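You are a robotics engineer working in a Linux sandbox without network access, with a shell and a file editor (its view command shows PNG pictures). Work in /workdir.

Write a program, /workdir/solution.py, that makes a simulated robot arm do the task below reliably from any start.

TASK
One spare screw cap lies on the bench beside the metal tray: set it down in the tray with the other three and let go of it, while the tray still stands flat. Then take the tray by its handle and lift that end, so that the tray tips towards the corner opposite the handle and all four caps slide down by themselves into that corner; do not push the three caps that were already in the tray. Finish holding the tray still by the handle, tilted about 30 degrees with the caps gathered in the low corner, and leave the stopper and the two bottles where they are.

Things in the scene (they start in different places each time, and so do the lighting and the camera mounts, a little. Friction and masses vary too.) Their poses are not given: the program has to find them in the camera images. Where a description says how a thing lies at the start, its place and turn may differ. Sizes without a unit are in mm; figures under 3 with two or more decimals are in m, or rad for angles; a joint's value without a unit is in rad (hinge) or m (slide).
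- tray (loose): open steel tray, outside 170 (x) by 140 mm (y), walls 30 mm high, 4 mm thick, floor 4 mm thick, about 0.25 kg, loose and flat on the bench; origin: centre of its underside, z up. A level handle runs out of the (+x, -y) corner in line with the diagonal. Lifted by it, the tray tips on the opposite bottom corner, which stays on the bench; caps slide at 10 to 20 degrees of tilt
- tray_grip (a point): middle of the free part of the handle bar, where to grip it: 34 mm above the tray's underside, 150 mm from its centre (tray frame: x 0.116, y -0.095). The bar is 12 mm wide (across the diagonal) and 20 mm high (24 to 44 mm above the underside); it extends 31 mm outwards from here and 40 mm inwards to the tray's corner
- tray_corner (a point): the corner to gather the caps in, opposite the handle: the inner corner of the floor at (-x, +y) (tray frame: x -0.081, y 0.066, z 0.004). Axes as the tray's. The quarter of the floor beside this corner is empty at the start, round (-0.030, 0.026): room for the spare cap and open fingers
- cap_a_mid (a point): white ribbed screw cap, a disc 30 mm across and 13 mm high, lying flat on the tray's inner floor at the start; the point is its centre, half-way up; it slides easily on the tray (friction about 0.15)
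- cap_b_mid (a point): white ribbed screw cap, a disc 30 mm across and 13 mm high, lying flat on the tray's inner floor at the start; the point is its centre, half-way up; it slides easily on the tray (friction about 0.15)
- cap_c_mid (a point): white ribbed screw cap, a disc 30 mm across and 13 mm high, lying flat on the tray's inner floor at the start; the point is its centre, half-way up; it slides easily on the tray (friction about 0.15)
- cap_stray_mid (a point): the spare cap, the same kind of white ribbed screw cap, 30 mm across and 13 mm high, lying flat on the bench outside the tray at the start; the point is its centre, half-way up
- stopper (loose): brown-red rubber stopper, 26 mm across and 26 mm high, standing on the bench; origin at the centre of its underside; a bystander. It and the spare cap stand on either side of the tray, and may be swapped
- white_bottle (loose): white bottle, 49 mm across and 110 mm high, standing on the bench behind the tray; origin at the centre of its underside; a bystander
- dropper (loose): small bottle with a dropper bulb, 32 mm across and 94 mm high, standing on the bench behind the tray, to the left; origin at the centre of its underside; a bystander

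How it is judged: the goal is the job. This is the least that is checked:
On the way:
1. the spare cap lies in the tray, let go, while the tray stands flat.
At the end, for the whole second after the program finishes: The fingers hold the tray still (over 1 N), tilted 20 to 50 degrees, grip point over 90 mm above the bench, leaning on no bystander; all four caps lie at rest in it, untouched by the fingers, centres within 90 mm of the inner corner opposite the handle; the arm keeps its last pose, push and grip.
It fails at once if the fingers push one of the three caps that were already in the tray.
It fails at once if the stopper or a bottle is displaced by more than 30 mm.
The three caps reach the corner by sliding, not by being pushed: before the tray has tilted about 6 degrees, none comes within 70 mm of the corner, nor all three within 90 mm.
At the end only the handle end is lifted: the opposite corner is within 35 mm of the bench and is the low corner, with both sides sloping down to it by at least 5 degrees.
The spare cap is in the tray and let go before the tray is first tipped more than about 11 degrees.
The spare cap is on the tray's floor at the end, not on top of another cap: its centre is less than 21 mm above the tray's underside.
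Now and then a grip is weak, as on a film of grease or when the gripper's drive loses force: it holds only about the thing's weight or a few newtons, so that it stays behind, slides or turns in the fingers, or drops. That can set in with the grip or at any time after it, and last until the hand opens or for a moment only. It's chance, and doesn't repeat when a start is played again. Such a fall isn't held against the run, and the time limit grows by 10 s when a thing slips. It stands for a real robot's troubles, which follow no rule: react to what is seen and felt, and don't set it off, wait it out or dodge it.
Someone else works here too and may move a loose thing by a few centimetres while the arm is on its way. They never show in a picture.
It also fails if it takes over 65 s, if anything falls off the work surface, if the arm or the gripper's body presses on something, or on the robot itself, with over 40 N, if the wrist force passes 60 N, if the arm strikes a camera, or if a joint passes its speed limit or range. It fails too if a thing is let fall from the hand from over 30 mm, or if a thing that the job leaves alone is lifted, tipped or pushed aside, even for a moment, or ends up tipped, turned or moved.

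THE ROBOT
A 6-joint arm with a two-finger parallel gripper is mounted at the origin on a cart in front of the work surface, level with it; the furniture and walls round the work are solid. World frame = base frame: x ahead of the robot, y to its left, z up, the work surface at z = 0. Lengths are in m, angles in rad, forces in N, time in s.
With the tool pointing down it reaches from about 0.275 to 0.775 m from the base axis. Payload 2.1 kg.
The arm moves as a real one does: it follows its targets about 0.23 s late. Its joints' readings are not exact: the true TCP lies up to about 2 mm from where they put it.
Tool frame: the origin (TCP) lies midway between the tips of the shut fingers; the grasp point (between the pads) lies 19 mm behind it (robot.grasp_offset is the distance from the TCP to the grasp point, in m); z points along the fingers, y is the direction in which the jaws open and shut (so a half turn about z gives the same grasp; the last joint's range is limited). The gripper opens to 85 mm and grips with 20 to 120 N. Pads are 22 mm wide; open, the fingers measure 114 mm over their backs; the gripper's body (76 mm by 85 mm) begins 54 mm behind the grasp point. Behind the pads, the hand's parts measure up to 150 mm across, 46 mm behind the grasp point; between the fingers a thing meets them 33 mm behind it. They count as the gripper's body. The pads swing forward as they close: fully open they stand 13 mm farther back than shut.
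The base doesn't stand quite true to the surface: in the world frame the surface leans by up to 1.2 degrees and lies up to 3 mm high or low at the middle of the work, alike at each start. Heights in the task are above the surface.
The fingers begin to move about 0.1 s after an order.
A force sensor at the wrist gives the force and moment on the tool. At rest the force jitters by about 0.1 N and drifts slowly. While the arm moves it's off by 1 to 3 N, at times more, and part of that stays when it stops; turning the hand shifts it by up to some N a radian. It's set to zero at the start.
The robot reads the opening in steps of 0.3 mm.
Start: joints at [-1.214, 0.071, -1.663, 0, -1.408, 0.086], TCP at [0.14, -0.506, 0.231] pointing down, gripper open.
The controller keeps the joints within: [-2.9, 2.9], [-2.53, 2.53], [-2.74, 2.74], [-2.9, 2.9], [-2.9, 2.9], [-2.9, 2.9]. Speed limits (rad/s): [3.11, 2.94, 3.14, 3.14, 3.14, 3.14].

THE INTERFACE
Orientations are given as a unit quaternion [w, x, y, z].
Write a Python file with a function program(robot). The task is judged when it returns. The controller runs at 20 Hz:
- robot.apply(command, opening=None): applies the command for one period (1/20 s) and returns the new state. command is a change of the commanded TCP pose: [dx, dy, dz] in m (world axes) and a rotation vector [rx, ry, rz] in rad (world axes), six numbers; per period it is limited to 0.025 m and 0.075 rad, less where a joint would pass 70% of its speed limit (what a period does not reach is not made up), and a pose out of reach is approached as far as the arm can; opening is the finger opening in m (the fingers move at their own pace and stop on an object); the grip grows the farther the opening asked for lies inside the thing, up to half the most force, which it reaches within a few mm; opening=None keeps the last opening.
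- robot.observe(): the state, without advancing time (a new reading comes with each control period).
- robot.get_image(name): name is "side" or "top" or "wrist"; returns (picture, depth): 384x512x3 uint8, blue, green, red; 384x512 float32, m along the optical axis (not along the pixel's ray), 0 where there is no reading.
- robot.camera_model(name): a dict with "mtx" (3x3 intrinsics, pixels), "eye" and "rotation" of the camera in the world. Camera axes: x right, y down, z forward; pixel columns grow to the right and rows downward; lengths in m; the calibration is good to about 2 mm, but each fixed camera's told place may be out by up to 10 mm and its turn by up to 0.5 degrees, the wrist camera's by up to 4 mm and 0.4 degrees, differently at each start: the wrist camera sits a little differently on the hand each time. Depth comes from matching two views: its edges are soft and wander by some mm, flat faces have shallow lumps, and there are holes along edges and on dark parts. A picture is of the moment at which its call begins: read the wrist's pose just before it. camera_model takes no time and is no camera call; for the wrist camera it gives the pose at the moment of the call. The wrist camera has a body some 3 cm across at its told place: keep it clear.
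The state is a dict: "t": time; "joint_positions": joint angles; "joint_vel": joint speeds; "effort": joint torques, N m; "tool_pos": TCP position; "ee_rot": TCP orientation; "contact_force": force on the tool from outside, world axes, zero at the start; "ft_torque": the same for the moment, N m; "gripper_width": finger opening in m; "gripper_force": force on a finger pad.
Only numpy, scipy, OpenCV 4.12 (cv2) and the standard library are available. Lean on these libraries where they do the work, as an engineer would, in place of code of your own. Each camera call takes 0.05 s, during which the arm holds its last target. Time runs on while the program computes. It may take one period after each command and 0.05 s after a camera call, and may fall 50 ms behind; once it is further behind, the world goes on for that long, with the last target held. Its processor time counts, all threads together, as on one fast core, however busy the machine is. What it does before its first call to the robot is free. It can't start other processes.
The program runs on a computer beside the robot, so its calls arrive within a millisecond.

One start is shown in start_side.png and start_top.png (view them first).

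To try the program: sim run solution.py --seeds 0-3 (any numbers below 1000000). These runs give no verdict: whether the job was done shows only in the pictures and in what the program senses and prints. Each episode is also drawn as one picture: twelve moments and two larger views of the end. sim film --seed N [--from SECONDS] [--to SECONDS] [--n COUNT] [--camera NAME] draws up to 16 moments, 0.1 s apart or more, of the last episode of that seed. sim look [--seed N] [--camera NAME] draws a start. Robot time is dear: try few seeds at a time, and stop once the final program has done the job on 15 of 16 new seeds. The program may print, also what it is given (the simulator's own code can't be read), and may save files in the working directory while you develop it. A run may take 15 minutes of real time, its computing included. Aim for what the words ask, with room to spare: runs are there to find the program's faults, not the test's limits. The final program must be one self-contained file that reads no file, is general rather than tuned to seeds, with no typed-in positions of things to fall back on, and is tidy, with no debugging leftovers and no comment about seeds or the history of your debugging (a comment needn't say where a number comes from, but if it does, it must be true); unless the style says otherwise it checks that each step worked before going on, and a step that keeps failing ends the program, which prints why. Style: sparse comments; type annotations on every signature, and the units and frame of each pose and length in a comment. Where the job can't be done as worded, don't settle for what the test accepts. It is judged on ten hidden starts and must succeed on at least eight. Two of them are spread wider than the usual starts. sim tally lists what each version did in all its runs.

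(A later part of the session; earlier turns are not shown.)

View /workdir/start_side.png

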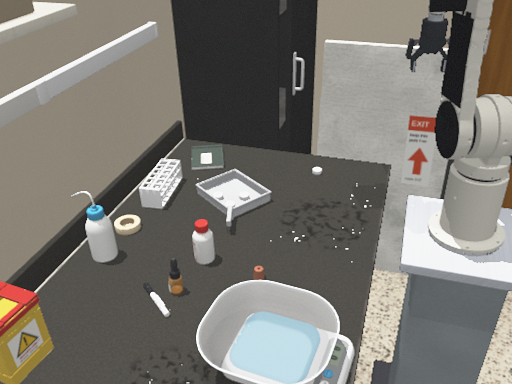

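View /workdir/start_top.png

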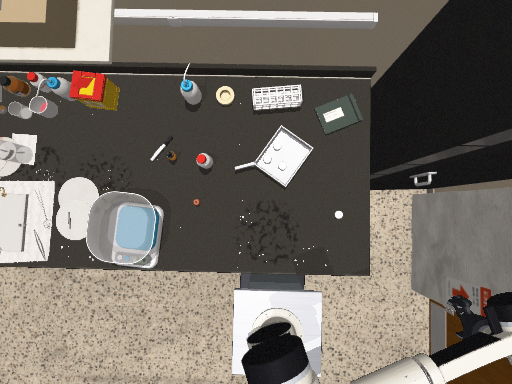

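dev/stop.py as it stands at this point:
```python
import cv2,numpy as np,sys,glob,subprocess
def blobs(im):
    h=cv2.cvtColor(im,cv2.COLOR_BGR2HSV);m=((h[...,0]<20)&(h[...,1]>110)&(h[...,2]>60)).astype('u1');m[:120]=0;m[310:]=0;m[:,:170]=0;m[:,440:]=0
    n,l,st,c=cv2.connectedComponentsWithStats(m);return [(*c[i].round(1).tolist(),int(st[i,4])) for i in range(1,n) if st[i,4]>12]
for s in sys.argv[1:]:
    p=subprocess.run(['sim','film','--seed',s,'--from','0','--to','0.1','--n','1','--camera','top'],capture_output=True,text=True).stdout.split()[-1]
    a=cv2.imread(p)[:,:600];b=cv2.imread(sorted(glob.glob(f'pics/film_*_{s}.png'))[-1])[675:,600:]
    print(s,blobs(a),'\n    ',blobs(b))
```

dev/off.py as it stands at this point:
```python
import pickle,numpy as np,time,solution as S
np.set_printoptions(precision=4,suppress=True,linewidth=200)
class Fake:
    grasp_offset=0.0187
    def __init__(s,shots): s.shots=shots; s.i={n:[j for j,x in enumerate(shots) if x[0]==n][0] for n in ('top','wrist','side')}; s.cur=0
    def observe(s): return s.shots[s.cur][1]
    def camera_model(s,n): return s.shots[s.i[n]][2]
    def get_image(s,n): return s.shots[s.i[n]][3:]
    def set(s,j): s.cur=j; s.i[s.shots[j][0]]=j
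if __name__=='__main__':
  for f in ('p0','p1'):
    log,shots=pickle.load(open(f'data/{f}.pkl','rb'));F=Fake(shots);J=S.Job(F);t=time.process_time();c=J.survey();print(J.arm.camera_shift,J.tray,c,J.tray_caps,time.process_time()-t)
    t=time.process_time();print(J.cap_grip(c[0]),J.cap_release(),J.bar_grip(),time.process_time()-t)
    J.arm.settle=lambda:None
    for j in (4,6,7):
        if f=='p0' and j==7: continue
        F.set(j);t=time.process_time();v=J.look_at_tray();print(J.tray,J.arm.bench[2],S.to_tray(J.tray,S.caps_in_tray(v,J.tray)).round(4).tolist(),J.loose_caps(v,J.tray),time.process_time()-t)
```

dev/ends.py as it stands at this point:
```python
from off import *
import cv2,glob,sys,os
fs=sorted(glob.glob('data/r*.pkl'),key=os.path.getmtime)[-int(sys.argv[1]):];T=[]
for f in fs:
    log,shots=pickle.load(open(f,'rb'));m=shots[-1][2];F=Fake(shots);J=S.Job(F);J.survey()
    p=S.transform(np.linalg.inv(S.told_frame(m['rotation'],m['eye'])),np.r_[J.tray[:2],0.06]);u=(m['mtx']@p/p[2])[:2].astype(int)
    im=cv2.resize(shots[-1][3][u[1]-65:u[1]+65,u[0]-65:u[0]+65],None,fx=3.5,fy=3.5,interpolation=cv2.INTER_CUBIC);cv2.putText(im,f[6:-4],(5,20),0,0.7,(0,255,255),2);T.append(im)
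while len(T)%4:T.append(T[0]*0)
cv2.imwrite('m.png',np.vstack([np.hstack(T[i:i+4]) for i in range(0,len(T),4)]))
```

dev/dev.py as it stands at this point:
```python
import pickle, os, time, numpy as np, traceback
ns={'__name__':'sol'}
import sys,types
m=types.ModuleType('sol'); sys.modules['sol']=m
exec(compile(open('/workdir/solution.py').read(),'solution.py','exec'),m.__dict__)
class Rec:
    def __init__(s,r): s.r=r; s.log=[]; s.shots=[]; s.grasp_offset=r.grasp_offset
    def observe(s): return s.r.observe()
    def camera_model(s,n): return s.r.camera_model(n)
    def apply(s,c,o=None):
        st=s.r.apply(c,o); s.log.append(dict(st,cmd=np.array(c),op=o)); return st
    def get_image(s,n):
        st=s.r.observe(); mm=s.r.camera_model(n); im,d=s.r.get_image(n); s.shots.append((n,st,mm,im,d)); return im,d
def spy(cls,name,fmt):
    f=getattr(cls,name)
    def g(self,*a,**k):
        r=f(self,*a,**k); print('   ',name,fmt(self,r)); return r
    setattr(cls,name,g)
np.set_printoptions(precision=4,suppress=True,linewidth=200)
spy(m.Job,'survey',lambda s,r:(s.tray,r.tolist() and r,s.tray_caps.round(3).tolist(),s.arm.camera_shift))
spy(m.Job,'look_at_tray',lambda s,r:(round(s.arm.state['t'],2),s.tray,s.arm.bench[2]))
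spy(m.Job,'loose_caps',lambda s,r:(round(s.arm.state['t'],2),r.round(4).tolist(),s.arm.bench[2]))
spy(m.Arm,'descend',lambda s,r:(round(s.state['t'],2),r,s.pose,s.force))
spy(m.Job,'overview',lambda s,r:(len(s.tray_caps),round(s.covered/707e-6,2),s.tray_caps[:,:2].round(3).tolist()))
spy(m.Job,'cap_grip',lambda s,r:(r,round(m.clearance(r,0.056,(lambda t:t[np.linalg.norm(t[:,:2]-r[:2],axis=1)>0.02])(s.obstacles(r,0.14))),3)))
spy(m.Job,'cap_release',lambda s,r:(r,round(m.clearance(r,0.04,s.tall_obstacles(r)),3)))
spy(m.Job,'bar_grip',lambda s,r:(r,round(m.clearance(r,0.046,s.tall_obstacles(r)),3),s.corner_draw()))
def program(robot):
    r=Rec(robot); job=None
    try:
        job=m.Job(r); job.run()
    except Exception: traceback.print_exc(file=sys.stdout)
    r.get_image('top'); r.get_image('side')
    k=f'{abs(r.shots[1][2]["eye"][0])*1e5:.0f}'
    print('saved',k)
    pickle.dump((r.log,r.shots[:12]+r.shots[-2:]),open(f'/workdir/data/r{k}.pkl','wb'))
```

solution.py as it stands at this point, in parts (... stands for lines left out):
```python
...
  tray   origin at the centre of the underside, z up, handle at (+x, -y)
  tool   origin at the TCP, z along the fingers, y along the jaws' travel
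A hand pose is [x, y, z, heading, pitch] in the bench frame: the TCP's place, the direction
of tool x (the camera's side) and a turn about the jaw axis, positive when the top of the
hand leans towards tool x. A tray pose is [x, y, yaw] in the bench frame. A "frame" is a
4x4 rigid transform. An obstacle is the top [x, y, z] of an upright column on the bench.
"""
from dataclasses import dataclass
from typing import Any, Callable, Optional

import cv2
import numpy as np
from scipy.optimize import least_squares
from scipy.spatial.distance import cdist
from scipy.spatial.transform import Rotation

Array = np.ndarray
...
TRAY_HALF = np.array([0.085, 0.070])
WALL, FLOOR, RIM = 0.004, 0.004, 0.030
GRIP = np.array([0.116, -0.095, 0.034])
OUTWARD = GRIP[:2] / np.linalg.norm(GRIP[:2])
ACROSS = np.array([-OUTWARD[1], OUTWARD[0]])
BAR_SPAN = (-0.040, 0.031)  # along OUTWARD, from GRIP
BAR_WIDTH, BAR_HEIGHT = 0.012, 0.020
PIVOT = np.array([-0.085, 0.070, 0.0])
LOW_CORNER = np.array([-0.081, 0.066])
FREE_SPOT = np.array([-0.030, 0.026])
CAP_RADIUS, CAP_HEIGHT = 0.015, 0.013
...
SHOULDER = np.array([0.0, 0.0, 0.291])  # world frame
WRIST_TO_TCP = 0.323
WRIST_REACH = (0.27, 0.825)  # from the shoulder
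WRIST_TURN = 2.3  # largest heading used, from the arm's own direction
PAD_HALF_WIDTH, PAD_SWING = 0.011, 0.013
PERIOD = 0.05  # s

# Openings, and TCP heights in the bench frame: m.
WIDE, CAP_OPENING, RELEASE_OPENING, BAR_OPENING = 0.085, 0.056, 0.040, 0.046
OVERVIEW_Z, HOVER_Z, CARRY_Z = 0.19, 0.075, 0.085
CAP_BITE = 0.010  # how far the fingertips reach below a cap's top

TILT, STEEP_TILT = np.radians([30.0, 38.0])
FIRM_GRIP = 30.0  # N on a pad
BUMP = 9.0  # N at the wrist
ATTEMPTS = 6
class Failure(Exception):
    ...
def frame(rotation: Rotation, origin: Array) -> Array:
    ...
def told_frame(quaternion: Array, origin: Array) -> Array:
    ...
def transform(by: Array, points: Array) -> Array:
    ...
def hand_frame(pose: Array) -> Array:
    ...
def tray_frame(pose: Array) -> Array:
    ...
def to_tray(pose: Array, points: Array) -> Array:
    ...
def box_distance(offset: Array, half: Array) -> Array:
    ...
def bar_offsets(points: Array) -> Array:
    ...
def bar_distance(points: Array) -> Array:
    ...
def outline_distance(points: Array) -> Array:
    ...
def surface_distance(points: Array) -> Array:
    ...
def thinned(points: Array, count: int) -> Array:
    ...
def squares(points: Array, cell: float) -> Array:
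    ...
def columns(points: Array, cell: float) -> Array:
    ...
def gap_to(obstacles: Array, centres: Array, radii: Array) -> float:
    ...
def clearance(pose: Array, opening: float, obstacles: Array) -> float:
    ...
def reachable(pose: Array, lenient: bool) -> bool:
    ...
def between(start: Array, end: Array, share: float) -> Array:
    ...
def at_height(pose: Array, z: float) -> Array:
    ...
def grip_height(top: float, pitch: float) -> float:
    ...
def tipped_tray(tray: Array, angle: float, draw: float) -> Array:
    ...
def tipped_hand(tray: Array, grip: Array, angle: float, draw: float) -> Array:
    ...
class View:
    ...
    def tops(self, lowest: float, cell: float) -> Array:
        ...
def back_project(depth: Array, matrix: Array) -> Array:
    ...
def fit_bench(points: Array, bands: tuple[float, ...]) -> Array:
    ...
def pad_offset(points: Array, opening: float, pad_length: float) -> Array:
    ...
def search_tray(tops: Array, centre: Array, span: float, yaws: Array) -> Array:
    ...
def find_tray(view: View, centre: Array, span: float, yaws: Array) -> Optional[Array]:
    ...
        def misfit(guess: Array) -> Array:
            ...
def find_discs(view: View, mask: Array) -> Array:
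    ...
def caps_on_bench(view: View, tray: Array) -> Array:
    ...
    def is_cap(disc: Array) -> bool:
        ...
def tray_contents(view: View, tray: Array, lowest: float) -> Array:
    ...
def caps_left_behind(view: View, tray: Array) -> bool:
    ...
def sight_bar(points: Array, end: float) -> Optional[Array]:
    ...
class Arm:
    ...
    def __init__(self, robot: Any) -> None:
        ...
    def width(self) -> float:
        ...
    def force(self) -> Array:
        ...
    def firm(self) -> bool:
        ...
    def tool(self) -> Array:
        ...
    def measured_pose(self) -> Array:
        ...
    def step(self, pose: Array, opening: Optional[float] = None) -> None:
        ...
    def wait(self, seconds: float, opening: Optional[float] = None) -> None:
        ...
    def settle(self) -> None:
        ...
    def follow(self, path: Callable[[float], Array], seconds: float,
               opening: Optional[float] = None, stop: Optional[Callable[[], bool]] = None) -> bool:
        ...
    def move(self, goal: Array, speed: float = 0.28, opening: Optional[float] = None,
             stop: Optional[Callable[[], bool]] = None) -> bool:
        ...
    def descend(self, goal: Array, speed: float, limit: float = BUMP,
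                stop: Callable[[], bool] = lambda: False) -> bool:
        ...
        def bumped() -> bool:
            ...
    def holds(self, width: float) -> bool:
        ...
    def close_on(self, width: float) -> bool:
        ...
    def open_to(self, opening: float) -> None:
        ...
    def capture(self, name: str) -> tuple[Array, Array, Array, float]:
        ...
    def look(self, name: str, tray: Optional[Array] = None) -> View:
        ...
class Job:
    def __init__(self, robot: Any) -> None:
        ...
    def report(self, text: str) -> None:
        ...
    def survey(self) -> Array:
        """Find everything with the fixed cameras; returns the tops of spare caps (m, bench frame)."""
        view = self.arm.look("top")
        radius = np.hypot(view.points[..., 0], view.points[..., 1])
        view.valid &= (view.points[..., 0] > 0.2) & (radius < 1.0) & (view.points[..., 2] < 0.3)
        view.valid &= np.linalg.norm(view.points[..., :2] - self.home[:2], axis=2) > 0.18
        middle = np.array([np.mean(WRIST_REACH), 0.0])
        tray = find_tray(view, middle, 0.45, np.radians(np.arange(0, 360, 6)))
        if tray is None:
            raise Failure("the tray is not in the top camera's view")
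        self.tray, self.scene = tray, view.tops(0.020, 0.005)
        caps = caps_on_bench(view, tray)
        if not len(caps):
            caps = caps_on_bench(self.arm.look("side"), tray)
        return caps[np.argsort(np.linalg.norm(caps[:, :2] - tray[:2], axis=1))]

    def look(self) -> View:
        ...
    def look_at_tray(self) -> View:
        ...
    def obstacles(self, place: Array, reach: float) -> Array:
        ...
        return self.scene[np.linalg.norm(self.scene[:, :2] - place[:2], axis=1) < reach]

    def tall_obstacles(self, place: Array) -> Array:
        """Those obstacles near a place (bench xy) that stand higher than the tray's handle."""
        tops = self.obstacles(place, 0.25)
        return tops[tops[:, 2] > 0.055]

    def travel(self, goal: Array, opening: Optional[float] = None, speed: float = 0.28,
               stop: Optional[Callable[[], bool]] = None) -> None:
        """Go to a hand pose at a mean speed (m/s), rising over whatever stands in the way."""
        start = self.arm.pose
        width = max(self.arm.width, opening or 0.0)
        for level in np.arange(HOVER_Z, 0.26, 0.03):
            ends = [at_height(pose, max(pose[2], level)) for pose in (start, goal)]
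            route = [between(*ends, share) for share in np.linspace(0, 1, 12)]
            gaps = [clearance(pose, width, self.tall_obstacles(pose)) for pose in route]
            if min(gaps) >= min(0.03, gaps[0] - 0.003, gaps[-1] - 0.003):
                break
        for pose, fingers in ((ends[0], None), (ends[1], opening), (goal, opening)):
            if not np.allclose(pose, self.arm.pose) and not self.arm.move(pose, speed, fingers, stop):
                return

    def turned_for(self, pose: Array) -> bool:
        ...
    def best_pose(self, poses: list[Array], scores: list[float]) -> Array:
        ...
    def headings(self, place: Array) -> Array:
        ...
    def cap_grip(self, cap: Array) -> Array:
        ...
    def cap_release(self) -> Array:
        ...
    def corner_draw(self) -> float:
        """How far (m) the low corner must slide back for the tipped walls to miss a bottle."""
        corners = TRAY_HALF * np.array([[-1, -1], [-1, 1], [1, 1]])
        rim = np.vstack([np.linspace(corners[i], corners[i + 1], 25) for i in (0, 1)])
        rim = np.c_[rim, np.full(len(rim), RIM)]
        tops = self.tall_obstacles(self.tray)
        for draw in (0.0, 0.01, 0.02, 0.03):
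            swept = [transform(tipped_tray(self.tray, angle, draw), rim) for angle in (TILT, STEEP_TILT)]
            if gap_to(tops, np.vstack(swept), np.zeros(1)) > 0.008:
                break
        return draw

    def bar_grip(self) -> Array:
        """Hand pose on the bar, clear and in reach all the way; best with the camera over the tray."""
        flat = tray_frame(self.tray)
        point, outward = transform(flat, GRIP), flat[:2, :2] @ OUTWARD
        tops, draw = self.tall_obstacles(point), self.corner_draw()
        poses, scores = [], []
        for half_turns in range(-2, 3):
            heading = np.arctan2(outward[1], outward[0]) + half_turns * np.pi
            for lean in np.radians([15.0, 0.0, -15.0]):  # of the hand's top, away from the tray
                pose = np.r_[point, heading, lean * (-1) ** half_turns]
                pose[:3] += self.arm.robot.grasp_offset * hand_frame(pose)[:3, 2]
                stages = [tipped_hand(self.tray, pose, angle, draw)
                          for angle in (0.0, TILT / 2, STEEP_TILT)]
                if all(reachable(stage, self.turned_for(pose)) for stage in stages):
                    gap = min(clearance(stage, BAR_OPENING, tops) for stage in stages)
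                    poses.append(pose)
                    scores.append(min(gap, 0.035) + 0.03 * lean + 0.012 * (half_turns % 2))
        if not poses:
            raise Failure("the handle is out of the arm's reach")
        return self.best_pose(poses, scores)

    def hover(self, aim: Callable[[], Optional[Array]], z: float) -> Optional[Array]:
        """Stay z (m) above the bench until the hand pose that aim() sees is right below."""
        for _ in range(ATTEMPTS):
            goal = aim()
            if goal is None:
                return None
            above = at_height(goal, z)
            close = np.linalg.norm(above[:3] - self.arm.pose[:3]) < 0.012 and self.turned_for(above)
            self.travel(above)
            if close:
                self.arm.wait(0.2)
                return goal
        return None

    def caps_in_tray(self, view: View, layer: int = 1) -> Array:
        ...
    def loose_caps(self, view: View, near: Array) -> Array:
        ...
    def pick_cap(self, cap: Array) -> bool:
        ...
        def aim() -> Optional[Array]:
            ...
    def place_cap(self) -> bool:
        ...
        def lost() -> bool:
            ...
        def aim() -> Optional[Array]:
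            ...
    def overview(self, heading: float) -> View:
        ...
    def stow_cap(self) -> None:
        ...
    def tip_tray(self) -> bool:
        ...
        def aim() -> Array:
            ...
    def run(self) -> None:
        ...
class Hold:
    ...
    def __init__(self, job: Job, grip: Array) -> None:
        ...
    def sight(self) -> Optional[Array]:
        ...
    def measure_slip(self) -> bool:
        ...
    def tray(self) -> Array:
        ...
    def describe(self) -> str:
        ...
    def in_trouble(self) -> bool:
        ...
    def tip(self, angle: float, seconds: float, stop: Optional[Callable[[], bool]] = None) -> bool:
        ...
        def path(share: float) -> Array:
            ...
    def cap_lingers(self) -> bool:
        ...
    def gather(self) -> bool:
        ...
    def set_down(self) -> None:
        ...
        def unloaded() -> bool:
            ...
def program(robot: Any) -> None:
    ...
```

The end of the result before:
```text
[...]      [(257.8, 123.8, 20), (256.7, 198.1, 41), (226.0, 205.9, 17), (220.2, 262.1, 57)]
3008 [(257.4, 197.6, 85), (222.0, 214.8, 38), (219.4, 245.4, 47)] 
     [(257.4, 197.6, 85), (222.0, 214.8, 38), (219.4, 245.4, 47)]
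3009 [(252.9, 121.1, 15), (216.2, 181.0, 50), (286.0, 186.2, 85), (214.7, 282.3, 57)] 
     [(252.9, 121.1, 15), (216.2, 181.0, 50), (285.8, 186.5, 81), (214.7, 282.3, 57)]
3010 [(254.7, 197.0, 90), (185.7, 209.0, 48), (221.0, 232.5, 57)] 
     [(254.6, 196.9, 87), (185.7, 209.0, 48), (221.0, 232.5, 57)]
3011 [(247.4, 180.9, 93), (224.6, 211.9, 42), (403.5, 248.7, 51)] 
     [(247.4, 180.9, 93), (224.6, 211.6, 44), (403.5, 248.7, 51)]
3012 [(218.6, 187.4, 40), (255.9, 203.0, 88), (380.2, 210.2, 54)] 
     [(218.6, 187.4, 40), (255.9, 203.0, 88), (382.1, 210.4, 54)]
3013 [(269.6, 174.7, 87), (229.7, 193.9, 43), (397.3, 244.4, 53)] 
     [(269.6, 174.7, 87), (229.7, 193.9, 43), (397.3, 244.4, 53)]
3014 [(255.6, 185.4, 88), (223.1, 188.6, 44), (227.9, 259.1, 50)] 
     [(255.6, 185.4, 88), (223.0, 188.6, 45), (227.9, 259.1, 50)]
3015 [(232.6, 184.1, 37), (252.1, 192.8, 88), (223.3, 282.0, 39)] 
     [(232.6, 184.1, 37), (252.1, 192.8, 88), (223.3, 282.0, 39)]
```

```bash
cd /workdir; python3 dev/stop.py $(seq 2000 2007); python3 - <<'E'
s=open('solution.py').read()
def rep(a,b):
    global s
    assert s.count(a)==1,a
    s=s.replace(a,b)
def cut(a,b,new):
    global s
    i=s.index(a);j=s.index(b,i);s=s[:i]+new+s[j:]
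rep("0.056, 0.040, 0.046","0.056, 0.040, 0.032")
rep("from dataclasses import dataclass\n","from dataclasses import dataclass\nfrom itertools import product\n")
rep('''        self.tray, self.scene = tray, view.tops(0.020, 0.005)
''','''        self.tray, self.scene = tray, view.tops(0.020, 0.005)
        self.scene = self.beside_tray(self.scene)  # the wrist camera places the tray better
''')
rep('''    def travel(self''','''    def beside_tray(self, tops: Array) -> Array:
        """The obstacles (m, bench frame) that are not part of the tray."""
        return tops[(outline_distance(to_tray(self.tray, tops)) > 0.010) | (tops[:, 2] > 0.055)]

    def travel(self''')
cut("    def bar_grip","    def hover",'''    def bar_grip(self) -> Array:
        """Hand pose on the bar, clear and in reach all the way; best with the camera over the tray."""
        flat, draw = tray_frame(self.tray), self.corner_draw()
        point, outward = transform(flat, GRIP), flat[:2, :2] @ OUTWARD
        tall, close = self.tall_obstacles(point), self.beside_tray(self.obstacles(point, 0.08))
        poses, scores = [], []
        leans = np.radians([15.0, 0.0, -15.0])  # of the hand's top, away from the tray
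        for half_turns, lean in product(range(-2, 3), leans):
            heading = np.arctan2(outward[1], outward[0]) + half_turns * np.pi
            middle = np.r_[point, heading, lean * (-1) ** half_turns]
            middle[:3] += self.arm.robot.grasp_offset * hand_frame(middle)[:3, 2]
            stages = [tipped_hand(self.tray, middle, angle, draw) for angle in (0.0, TILT / 2, STEEP_TILT)]
            if not all(reachable(stage, self.turned_for(middle)) for stage in stages):
                continue
            in_air = min(clearance(stage, BAR_OPENING, tall) for stage in stages[1:])
            for along, up in product((0.0, -0.010, 0.012), (0.0, 0.010)):  # m, to miss a low thing
                pose = middle + np.r_[along * outward, up, 0.0, 0.0]
                gap = min(in_air, clearance(pose, BAR_OPENING, tall), 0.035,
                          2.5 * clearance(pose, BAR_OPENING, close))
                poses.append(pose)
                scores.append(gap + 0.03 * lean + 0.012 * (half_turns % 2) - 0.3 * abs(along) - 0.6 * up)
        if not poses:
            raise Failure("the handle is out of the arm's reach")
        return self.best_pose(poses, scores)

''')
rep("np.linalg.norm(above[:3] - self.arm.pose[:3]) < 0.012 and","np.linalg.norm(above[:3] - self.arm.pose[:3]) < 0.016 and")
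rep('''        tops = self.tall_obstacles(self.tray)
''','''        tops = self.beside_tray(self.obstacles(self.tray, 0.2))
''')
rep("tipped walls to miss a bottle","tipped walls to miss a bystander")
open('solution.py','w').write(s)
E
cd dev; cat > o7.py <<'E'
import sys;sys.path.insert(0,'/workdir')
from off import *
import glob
for f in sorted(glob.glob('data/r*.pkl')):
    log,shots=pickle.load(open(f,'rb'));F=Fake(shots);J=S.Job(F);J.survey();J.arm.settle=lambda:None
    for j,x in enumerate(shots):
        if x[0]!='wrist' or j<2: continue
        F.set(j);J.arm.state=F.observe();w=x[1]['gripper_width']
        if w<0.02: break
        J.look() if 0.05<w<0.06 else J.look_at_tray()
        J.arm.pose=J.arm.measured_pose()
    t=time.process_time();g=J.bar_grip();t=time.process_time()-t;p=S.transform(S.hand_frame(g),np.array([0,0,-.0187]))
    print(f,(S.to_tray(J.tray,p)-S.GRIP).round(3),g[3:],'draw',J.corner_draw(),round(S.clearance(g,.032,J.beside_tray(J.obstacles(p,.08))),3),round(t,3))
E
OMP_NUM_THREADS=1 python3 o7.py
```

```text
2000 [(249.9, 122.3, 19), (259.0, 178.5, 94), (237.4, 202.3, 34), (373.8, 226.6, 56)] 
     [(249.9, 122.3, 19), (259.0, 178.5, 94), (237.2, 202.3, 35), (373.8, 226.6, 56)]
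2001 [(260.6, 205.7, 82), (195.7, 211.5, 54), (227.5, 217.5, 34)] 
     [(260.2, 205.9, 78), (195.7, 211.5, 54), (227.6, 217.7, 33)]
2002 [(235.7, 180.7, 37), (260.6, 186.5, 85), (397.1, 243.8, 38)] 
     [(235.7, 180.9, 35), (260.6, 186.5, 85), (397.1, 243.8, 38)]
2003 [(251.8, 129.7, 26), (252.5, 179.2, 92), (214.2, 196.9, 45), (200.8, 248.3, 59)] 
     [(251.8, 129.7, 26), (252.5, 179.2, 92), (214.2, 196.9, 45), (200.8, 248.3, 59)]
2004 [(250.2, 181.2, 34), (267.1, 199.4, 86), (246.4, 245.0, 41)] 
     [(250.2, 180.9, 34), (267.2, 199.0, 88), (246.4, 245.0, 41)]
2005 [(238.8, 173.8, 88), (217.5, 194.3, 37), (388.2, 236.1, 54)] 
     [(238.8, 173.8, 88), (217.3, 194.4, 38), (388.2, 236.1, 54)]
2006 [(264.3, 168.7, 86), (225.8, 205.2, 40), (394.7, 227.1, 54)] 
     [(264.3, 168.8, 87), (225.8, 205.2, 40), (394.7, 227.1, 54)]
2007 [(271.5, 168.0, 93), (255.3, 190.7, 40), (418.4, 259.3, 61)] 
     [(271.6, 167.6, 93), (255.3, 190.8, 39), (418.4, 259.3, 61)]
data/r44819.pkl [0. 0. 0.] [ 1.5127 -0.2618] draw 0.0 1.0 0.013
data/r44936.pkl [-0.  0.  0.] [ 1.7196 -0.2618] draw 0.0 1.0 0.009
Traceback (most recent call last):
  File "/workdir/dev/o7.py", line 10, in <module>
    J.look() if 0.05<w<0.06 else J.look_at_tray()
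                                 ~~~~~~~~~~~~~~^^
  File "/workdir/solution.py", line 569, in look_at_tray
    self.travel(np.r_[self.tray[:2], OVERVIEW_Z, self.arm.pose[3:]])
    ~~~~~~~~~~~^^^^^^^^^^^^^^^^^^^^^^^^^^^^^^^^^^^^^^^^^^^^^^^^^^^^^
  File "/workdir/solution.py", line 597, in travel
    if not np.allclose(pose, self.arm.pose) and not self.arm.move(pose, speed, fingers, stop):
                                                    ~~~~~~~~~~~~~^^^^^^^^^^^^^^^^^^^^^^^^^^^^
  File "/workdir/solution.py", line 451, in move
    return self.follow(lambda share: between(start, goal, share), seconds, opening, stop)
           ~~~~~~~~~~~^^^^^^^^^^^^^^^^^^^^^^^^^^^^^^^^^^^^^^^^^^^^^^^^^^^^^^^^^^^^^^^^^^^
  File "/workdir/solution.py", line 437, in follow
    self.step(path(share * share * (3 - 2 * share)), opening)
    ~~~~~~~~~^^^^^^^^^^^^^^^^^^^^^^^^^^^^^^^^^^^^^^^^^^^^^^^^
  File "/workdir/solution.py", line 412, in step
    self.state = self.robot.apply(np.r_[shift, turn], opening)
                 ^^^^^^^^^^^^^^^^
AttributeError: 'Fake' object has no attribute 'apply'
```

```bash
cd /workdir/dev; sed -i 's/        J.look() if 0.05<w<0.06 else J.look_at_tray()/        try: J.look() if 0.05<w<0.06 else J.look_at_tray()\n        except AttributeError: pass/' o7.py; OMP_NUM_THREADS=1 python3 o7.py; cd ..; printf 'def program(robot):\n    for _ in range(600): robot.apply([0]*6)\n' > dev/idle.py; sim run dev/idle.py --seeds 2001,2004,2007 | grep ran; sed 's#/workdir/data#/workdir/dev/data#; s/0.046,s.tall_obstacles(r)/0.032,s.beside_tray(s.obstacles(r,0.08))/' dev/dev.py > dev/dev2.py; sim run dev/dev2.py --seeds 3012,3006 | grep -v "look_at\|loose\|cap_" | cut -c1-150; sim tally | tail -3
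```

```text
data/r44819.pkl [0. 0. 0.] [ 1.5127 -0.2618] draw 0.0 1.0 0.013
data/r44936.pkl [-0.  0.  0.] [ 1.7196 -0.2618] draw 0.0 1.0 0.011
data/r45027.pkl [0. 0. 0.] [-1.0759 -0.2618] draw 0.0 1.0 0.008
data/r45041.pkl [-0. -0.  0.] [-0.9576 -0.2618] draw 0.0 1.0 0.01
data/r45165.pkl [-0.  0.  0.] [ 1.7637 -0.2618] draw 0.0 1.0 0.013
data/r45178.pkl [-0.  0.  0.] [-0.9784 -0.2618] draw 0.02 1.0 0.009
data/r45768.pkl [0. 0. 0.] [-1.1877 -0.2618] draw 0.0 1.0 0.013
data/r45823.pkl [-0.008  0.006  0.   ] [-2.0566 -0.2618] draw 0.0 1.0 0.014
data/r46277.pkl [ 0. -0.  0.] [ 0.7774 -0.2618] draw 0.0 1.0 0.008
data/r46459.pkl [-0. -0.  0.] [ 1.249  -0.2618] draw 0.0 1.0 0.01
data/r46586.pkl [0. 0. 0.] [-0.9778  0.2618] draw 0.02 1.0 0.01
data/r46983.pkl [ 0. -0.  0.] [ 1.9783 -0.2618] draw 0.0 1.0 0.013
data/r47285.pkl [-0.008  0.006  0.   ] [-0.6952  0.2618] draw 0.02 1.0 0.011
data/r47315.pkl [-0.  0.  0.] [0.5845 0.2618] draw 0.02 1.0 0.013
data/r47528.pkl [0. 0. 0.] [-1.0805 -0.2618] draw 0.0 1.0 0.008
data/r47584.pkl [-0.  0.  0.] [ 1.1619 -0.2618] draw 0.0 1.0 0.012
data/r47753.pkl [ 0. -0.  0.] [ 0.3536 -0.2618] draw 0.0 1.0 0.007
data/r48189.pkl [ 0. -0.  0.] [0.6269 0.    ] draw 0.01 0.038 0.01
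data/r48290.pkl [-0. -0.  0.] [0.1022 0.2618] draw 0.02 1.0 0.01
seed 2001: ran (31.3 s)
seed 2004: ran (31.3 s)
seed 2007: ran (31.3 s)
seed 3012: ran (27.15 s, 0.2 s of it while the program computed)
  peaks (forces smoothed over 0.04 s; joint_speed as a share of its limit): {'wrist_N': 16.5, 'joint_speed': 0.49}
  printed:
        survey (array([ 0.4982, -0.0492,  6.1218]), array([[0.3754, 0.34  , 0.0109]]), [], array([-0.0011,  0.    ,  0.002 ]))
        overview (3, 2.99, [[0.054, -0.036], [0.026, 0.037], [-0.01, -0.03]])
        descend (7.55, True, array([ 0.3772,  0.343 ,  0.003 , -0.8838,  0.    ]), array([0.4285, 0.3442, 0.0602]))
        descend (12.85, True, array([ 0.4661, -0.0215,  0.019 , -0.8838,  0.    ]), array([ 0.4548,  0.3425, -0.0485]))
        descend (15.0, False, array([ 0.4661, -0.0215,  0.0088, -0.8838,  0.    ]), array([-1.3514,  0.2009, 14.3592]))
        bar_grip (array([ 0.5918, -0.145 ,  0.0159, -0.8343,  0.2618]), 0.012, 0.02)
        overview (4, 3.99, [[0.055, -0.037], [-0.01, -0.03], [0.026, 0.038], [-0.039, 0.019]])
     16.8 s: 4 caps seen lying in the tray
        bar_grip (array([ 0.5921, -0.1454,  0.0159, -0.8388,  0.2618]), 0.011, 0.02)
        bar_grip (array([ 0.5928, -0.1486,  0.0159, -0.843 ,  0.2618]), 0.011, 0.02)
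        descend (20.05, True, array([ 0.5928, -0.1486,  0.0159, -0.843 ,  0.2618]), array([ 0.3171,  0.6601, -0.2887]))
     25.8 s: holding the tray at 30 degrees, grip point 160 mm up, 62 N on a pad
    saved 47192
seed 3006: ran (28.72 s, 0.27 s of it while the program computed)
  printed:
        survey (array([ 0.4874, -0.1012,  5.7912]), array([[0.4718, 0.4103, 0.011 ]]), [], array([-0.0015,  0.0004,  0.0006]))
        overview (3, 2.99, [[0.056, -0.037], [0.019, 0.032], [-0.041, -0.031]])
        descend (8.71, True, array([ 0.4938,  0.4275,  0.003 , -0.9901,  0.    ]), array([-0.2429, -0.0641,  0.3683]))
        descend (14.51, True, array([ 0.4681, -0.0599,  0.019 , -1.2519,  0.    ]), array([-0.0516,  0.1612,  0.0596]))
        descend (16.66, False, array([ 0.4681, -0.0599,  0.0088, -1.2519,  0.    ]), array([-2.0034,  0.163 , 13.8057]))
        bar_grip (array([ 0.5443, -0.2294,  0.0153, -1.1695,  0.    ]), 0.025, 0.0)
        overview (4, 4.04, [[0.056, -0.038], [0.019, 0.033], [-0.041, -0.03], [-0.039, 0.027]])
     18.4 s: 4 caps seen lying in the tray
        bar_grip (array([ 0.5438, -0.2296,  0.0153, -1.1737,  0.    ]), 0.025, 0.0)
        bar_grip (array([ 0.5448, -0.2328,  0.0153, -1.1795,  0.    ]), 0.025, 0.02)
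        descend (21.52, True, array([ 0.5448, -0.2328,  0.0153, -1.1795,  0.    ]), array([-0.0091, -0.1325,  0.3097]))
     27.3 s: holding the tray at 30 degrees, grip point 160 mm up, 61 N on a pad
    saved 47215
seed 3006 drawn, picture: /workdir/pics/film_56_3006.png
seed 3012 drawn, picture: /workdir/pics/film_56_3012.png
2 run
version 8, dev/idle.py: 3 runs, on seeds 2001,2004,2007; peak wrist force 0 N, highest fall 0 mm, largest shift of a thing to be left alone 0 mm
version 9, dev/dev2.py: 2 runs, on seeds 3006,3012; peak wrist force 16 N, highest fall 1 mm, largest shift of a thing to be left alone 0 mm
The program as it stands hasn't run.
```

```bash
cd /workdir; python3 - <<'E'
s=open('solution.py').read()
s=s.replace("        tops = self.beside_tray(self.obstacles(self.tray, 0.2))\n","        tops = self.tall_obstacles(self.tray)\n").replace("to miss a bystander","to miss a bottle")
open('solution.py','w').write(s)
import cv2,numpy as np
T=[]
for sd in range(2000,2008):
    im=cv2.imread(f'pics/film_34_{sd}.png');fr=[im[r*225:r*225+225,c*300:c*300+300] for r in range(3) for c in range(4)]
    row=[]
    for x in [fr[0]]+[np.clip(128+3*(fr[i].astype(int)-fr[0]),0,255).astype('u1') for i in (2,4,6,8,11)]:
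        row.append(cv2.resize(x[85:185,80:210],None,fx=2.5,fy=2.2,interpolation=0))
    t=np.hstack(row);cv2.putText(t,str(sd),(5,22),0,0.8,(0,255,255),2);T.append(t)
cv2.imwrite('dev/m.png',np.vstack(T))
E
```

View /workdir/dev/m.png

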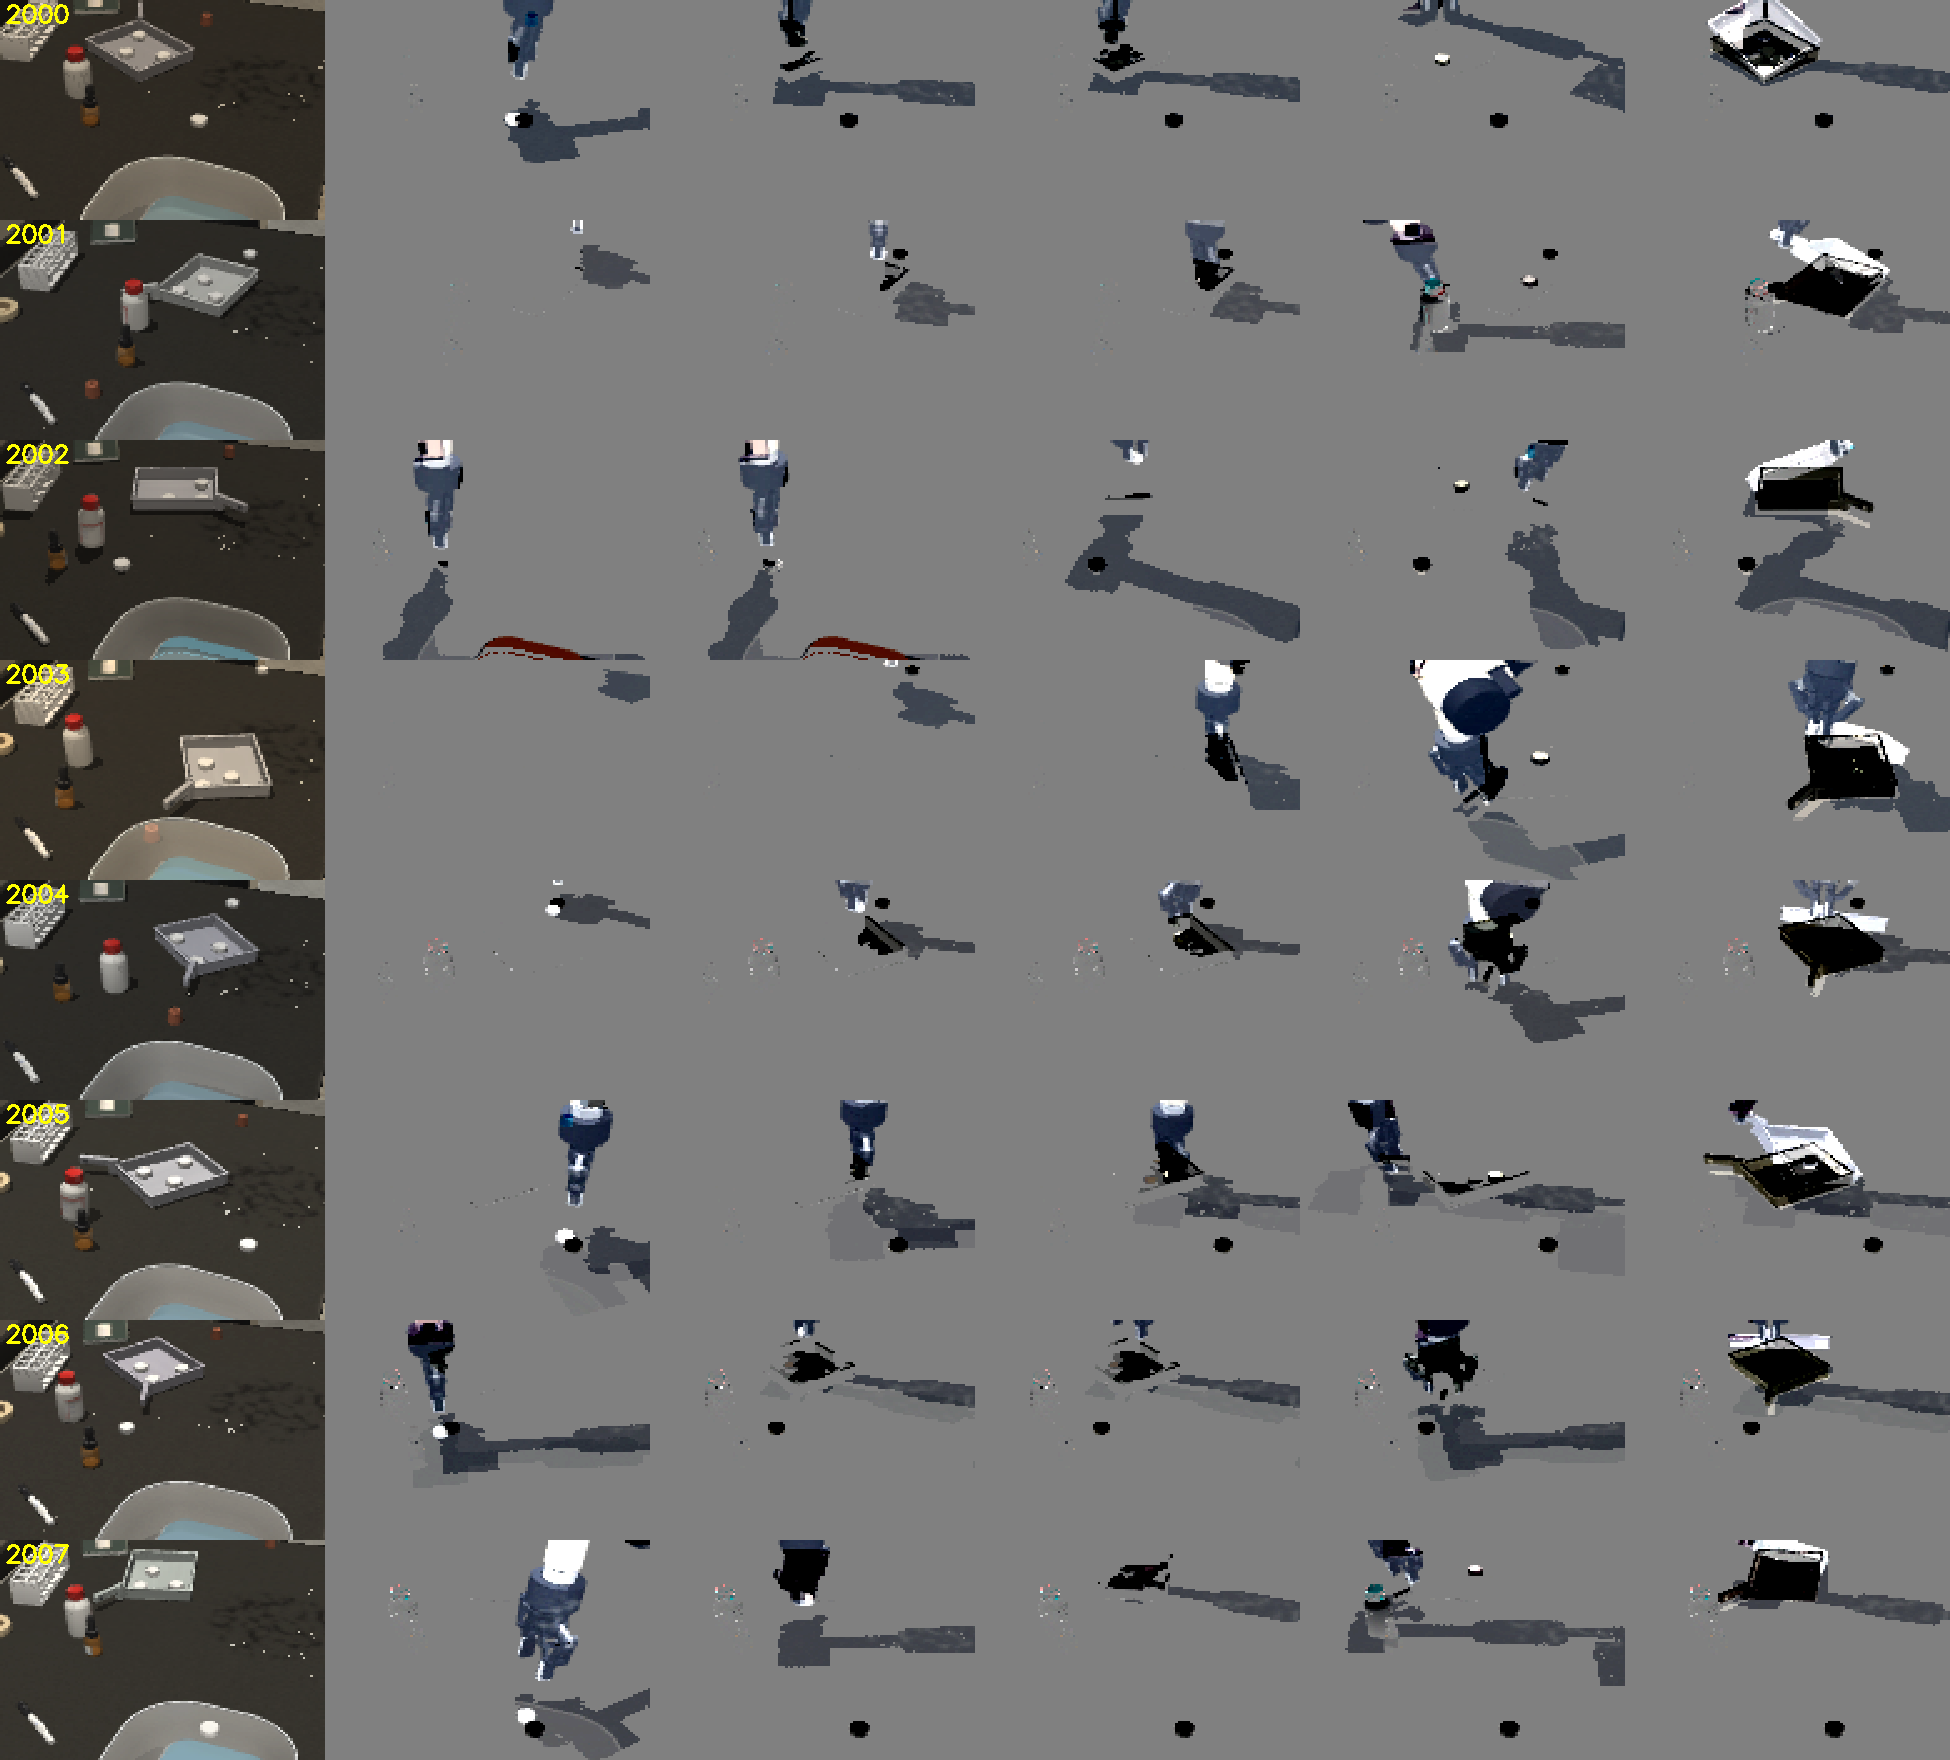

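```bash
cd /workdir; sim run dev/dev2.py --seeds 2001 | grep -v "loose\|cap_" | cut -c1-150; sim tally | tail -2; sim film --seed 2001 --from 16 --to 21 --n 4 --camera side; cd dev; cat > hand.py <<'E'
import sys;sys.path.insert(0,'/workdir')
from off import *
import glob,cv2
A=[]
for f in sorted(glob.glob('data/r*.pkl')):
    log,shots=pickle.load(open(f,'rb'));F=Fake(shots);J=S.Job(F);J.survey();J.arm.settle=lambda:None
    F.set(2);J.arm.state=F.observe();J.look_at_tray();tray=S.tipped_tray(J.tray,S.TILT,0)
    for n in (-1,-2):
        F.set(len(shots)+n);v=J.arm.look(shots[n][0],J.tray)
        P=S.transform(np.linalg.inv(tray),v.points);ok=v.valid&(S.box_distance(P[...,:2],S.TRAY_HALF)<0.03)&(abs(P[...,2])<0.06)
        if ok.sum()<900: continue
        st=np.arange(-.03,.031,.003);sh=np.array([[x,y,0] for x in st for y in st])
        sh=sh[np.argmin(np.minimum(abs(S.surface_distance(S.thinned(P[ok],800)+(sh@tray[:3,:3])[:,None])),.006).sum(1))]
        d=shots[n][4];flat=(cv2.dilate(d,np.ones((3,3)))-cv2.erode(d,np.ones((3,3))))<0.02
        T=S.transform(np.linalg.inv(S.hand_frame(J.arm.measured_pose())),v.points[v.valid&flat]+sh)
        A.append(T[(abs(T[:,:2]).max(1)<0.14)&(T[:,2]<-0.03)&(T[:,2]>-0.3)])
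A=np.vstack(A);c=np.zeros((900,2400,3),'u1')
for o,(u,v) in ((400,(A[:,0],A[:,2]+.3)),(1200,(A[:,1],A[:,2]+.3)),(2000,(A[:,0],A[:,1]+.15))):
    if o==2000: m=A[:,2]>-0.2;u=u[m];v=v[m]
    for k in range(-7,8): cv2.line(c,(o+k*56,0),(o+k*56,899),(0,0,200) if k==0 else (0,70,0))
    c[(v*2800).astype(int),(u*2800+o).astype(int)]=255
for k in range(16): cv2.line(c,(0,k*56),(1600,k*56),(0,70,0));cv2.putText(c,str(-300+20*k),(0,k*56),0,.5,(0,255,255))
for x,z,r in [(0,-.11,.045),(0,-.16,.045),(0,-.21,.045),(.08,-.142,.028),(0,-.06,.018),(0,-.09,.02)]: cv2.circle(c,(int(400+x*2800),int((z+.3)*2800)),int(r*2800),(255,128,0))
for y,z,r in [(0,-.11,.045),(0,-.16,.045),(0,-.21,.045),(.034,-.06,.018),(.038,-.09,.02),(-.034,-.06,.018),(-.038,-.09,.02)]: cv2.circle(c,(int(1200+y*2800),int((z+.3)*2800)),int(r*2800),(255,128,0))
cv2.imwrite('m.png',c)
E
python3 hand.py
```

View /workdir/dev/m.png

```text
seed 2001: ran (25.67 s, 0.17 s of it while the program computed)
  peaks (forces smoothed over 0.04 s; joint_speed as a share of its limit): {'wrist_N': 17.64, 'joint_speed': 0.33}
  printed:
        survey (array([0.5059, 0.008 , 1.3599]), array([[ 0.4613, -0.1643,  0.0097]]), [], array([0.0021, 0.0022, 0.0004]))
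        look_at_tray (2.86, array([0.5068, 0.    , 1.3529]), array([-0.0044,  0.0169,  0.9998,  0.0018]))
        overview (3, 2.99, [[0.049, -0.041], [-0.018, -0.02], [0.032, 0.033]])
        descend (6.86, True, array([ 0.4631, -0.174 ,  0.003 ,  0.0158,  0.    ]), array([-0.1495, -1.9316,  0.1982]))
        look_at_tray (9.56, array([ 0.5069, -0.0006,  1.3551]), array([-0.0043,  0.0169,  0.9998,  0.0018]))
        descend (11.16, True, array([ 0.4751, -0.0244,  0.019 ,  0.0158,  0.    ]), array([-0.4246, -1.529 ,  0.1591]))
        descend (13.31, False, array([ 0.4751, -0.0244,  0.0088,  0.0158,  0.    ]), array([-2.3978, -1.6969, 13.8278]))
        bar_grip (array([0.6129, 0.0831, 0.0159, 0.6689, 0.2618]), 0.002, 0.0)
        look_at_tray (15.31, array([0.5065, 0.0002, 1.3529]), array([-0.0045,  0.0155,  0.9999,  0.0019]))
        overview (4, 4.1, [[0.048, -0.041], [-0.018, -0.02], [0.032, 0.034], [-0.031, 0.028]])
     15.3 s: 4 caps seen lying in the tray
        bar_grip (array([0.6164, 0.0868, 0.0153, 0.6667, 0.    ]), 0.008, 0.0)
        look_at_tray (16.77, array([0.5088, 0.0023, 1.3504]), array([-0.0048,  0.0156,  0.9999,  0.002 ]))
        bar_grip (array([0.6189, 0.0886, 0.0153, 0.6642, 0.    ]), 0.011, 0.0)
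        descend (18.52, True, array([0.6189, 0.0886, 0.0153, 0.6642, 0.    ]), array([ 0.2636, -2.5511,  0.0184]))
     24.3 s: holding the tray at 30 degrees, grip point 160 mm up, 62 N on a pad
    saved 47585
seed 2001 drawn, picture: /workdir/pics/film_57_2001.png
1 run
version 9, dev/dev2.py: 3 runs, on seeds 2001,3006,3012; peak wrist force 18 N, highest fall 1 mm, largest shift of a thing to be left alone 0 mm
The program as it stands hasn't run.
picture: /workdir/pics/part_29_2001.png
```

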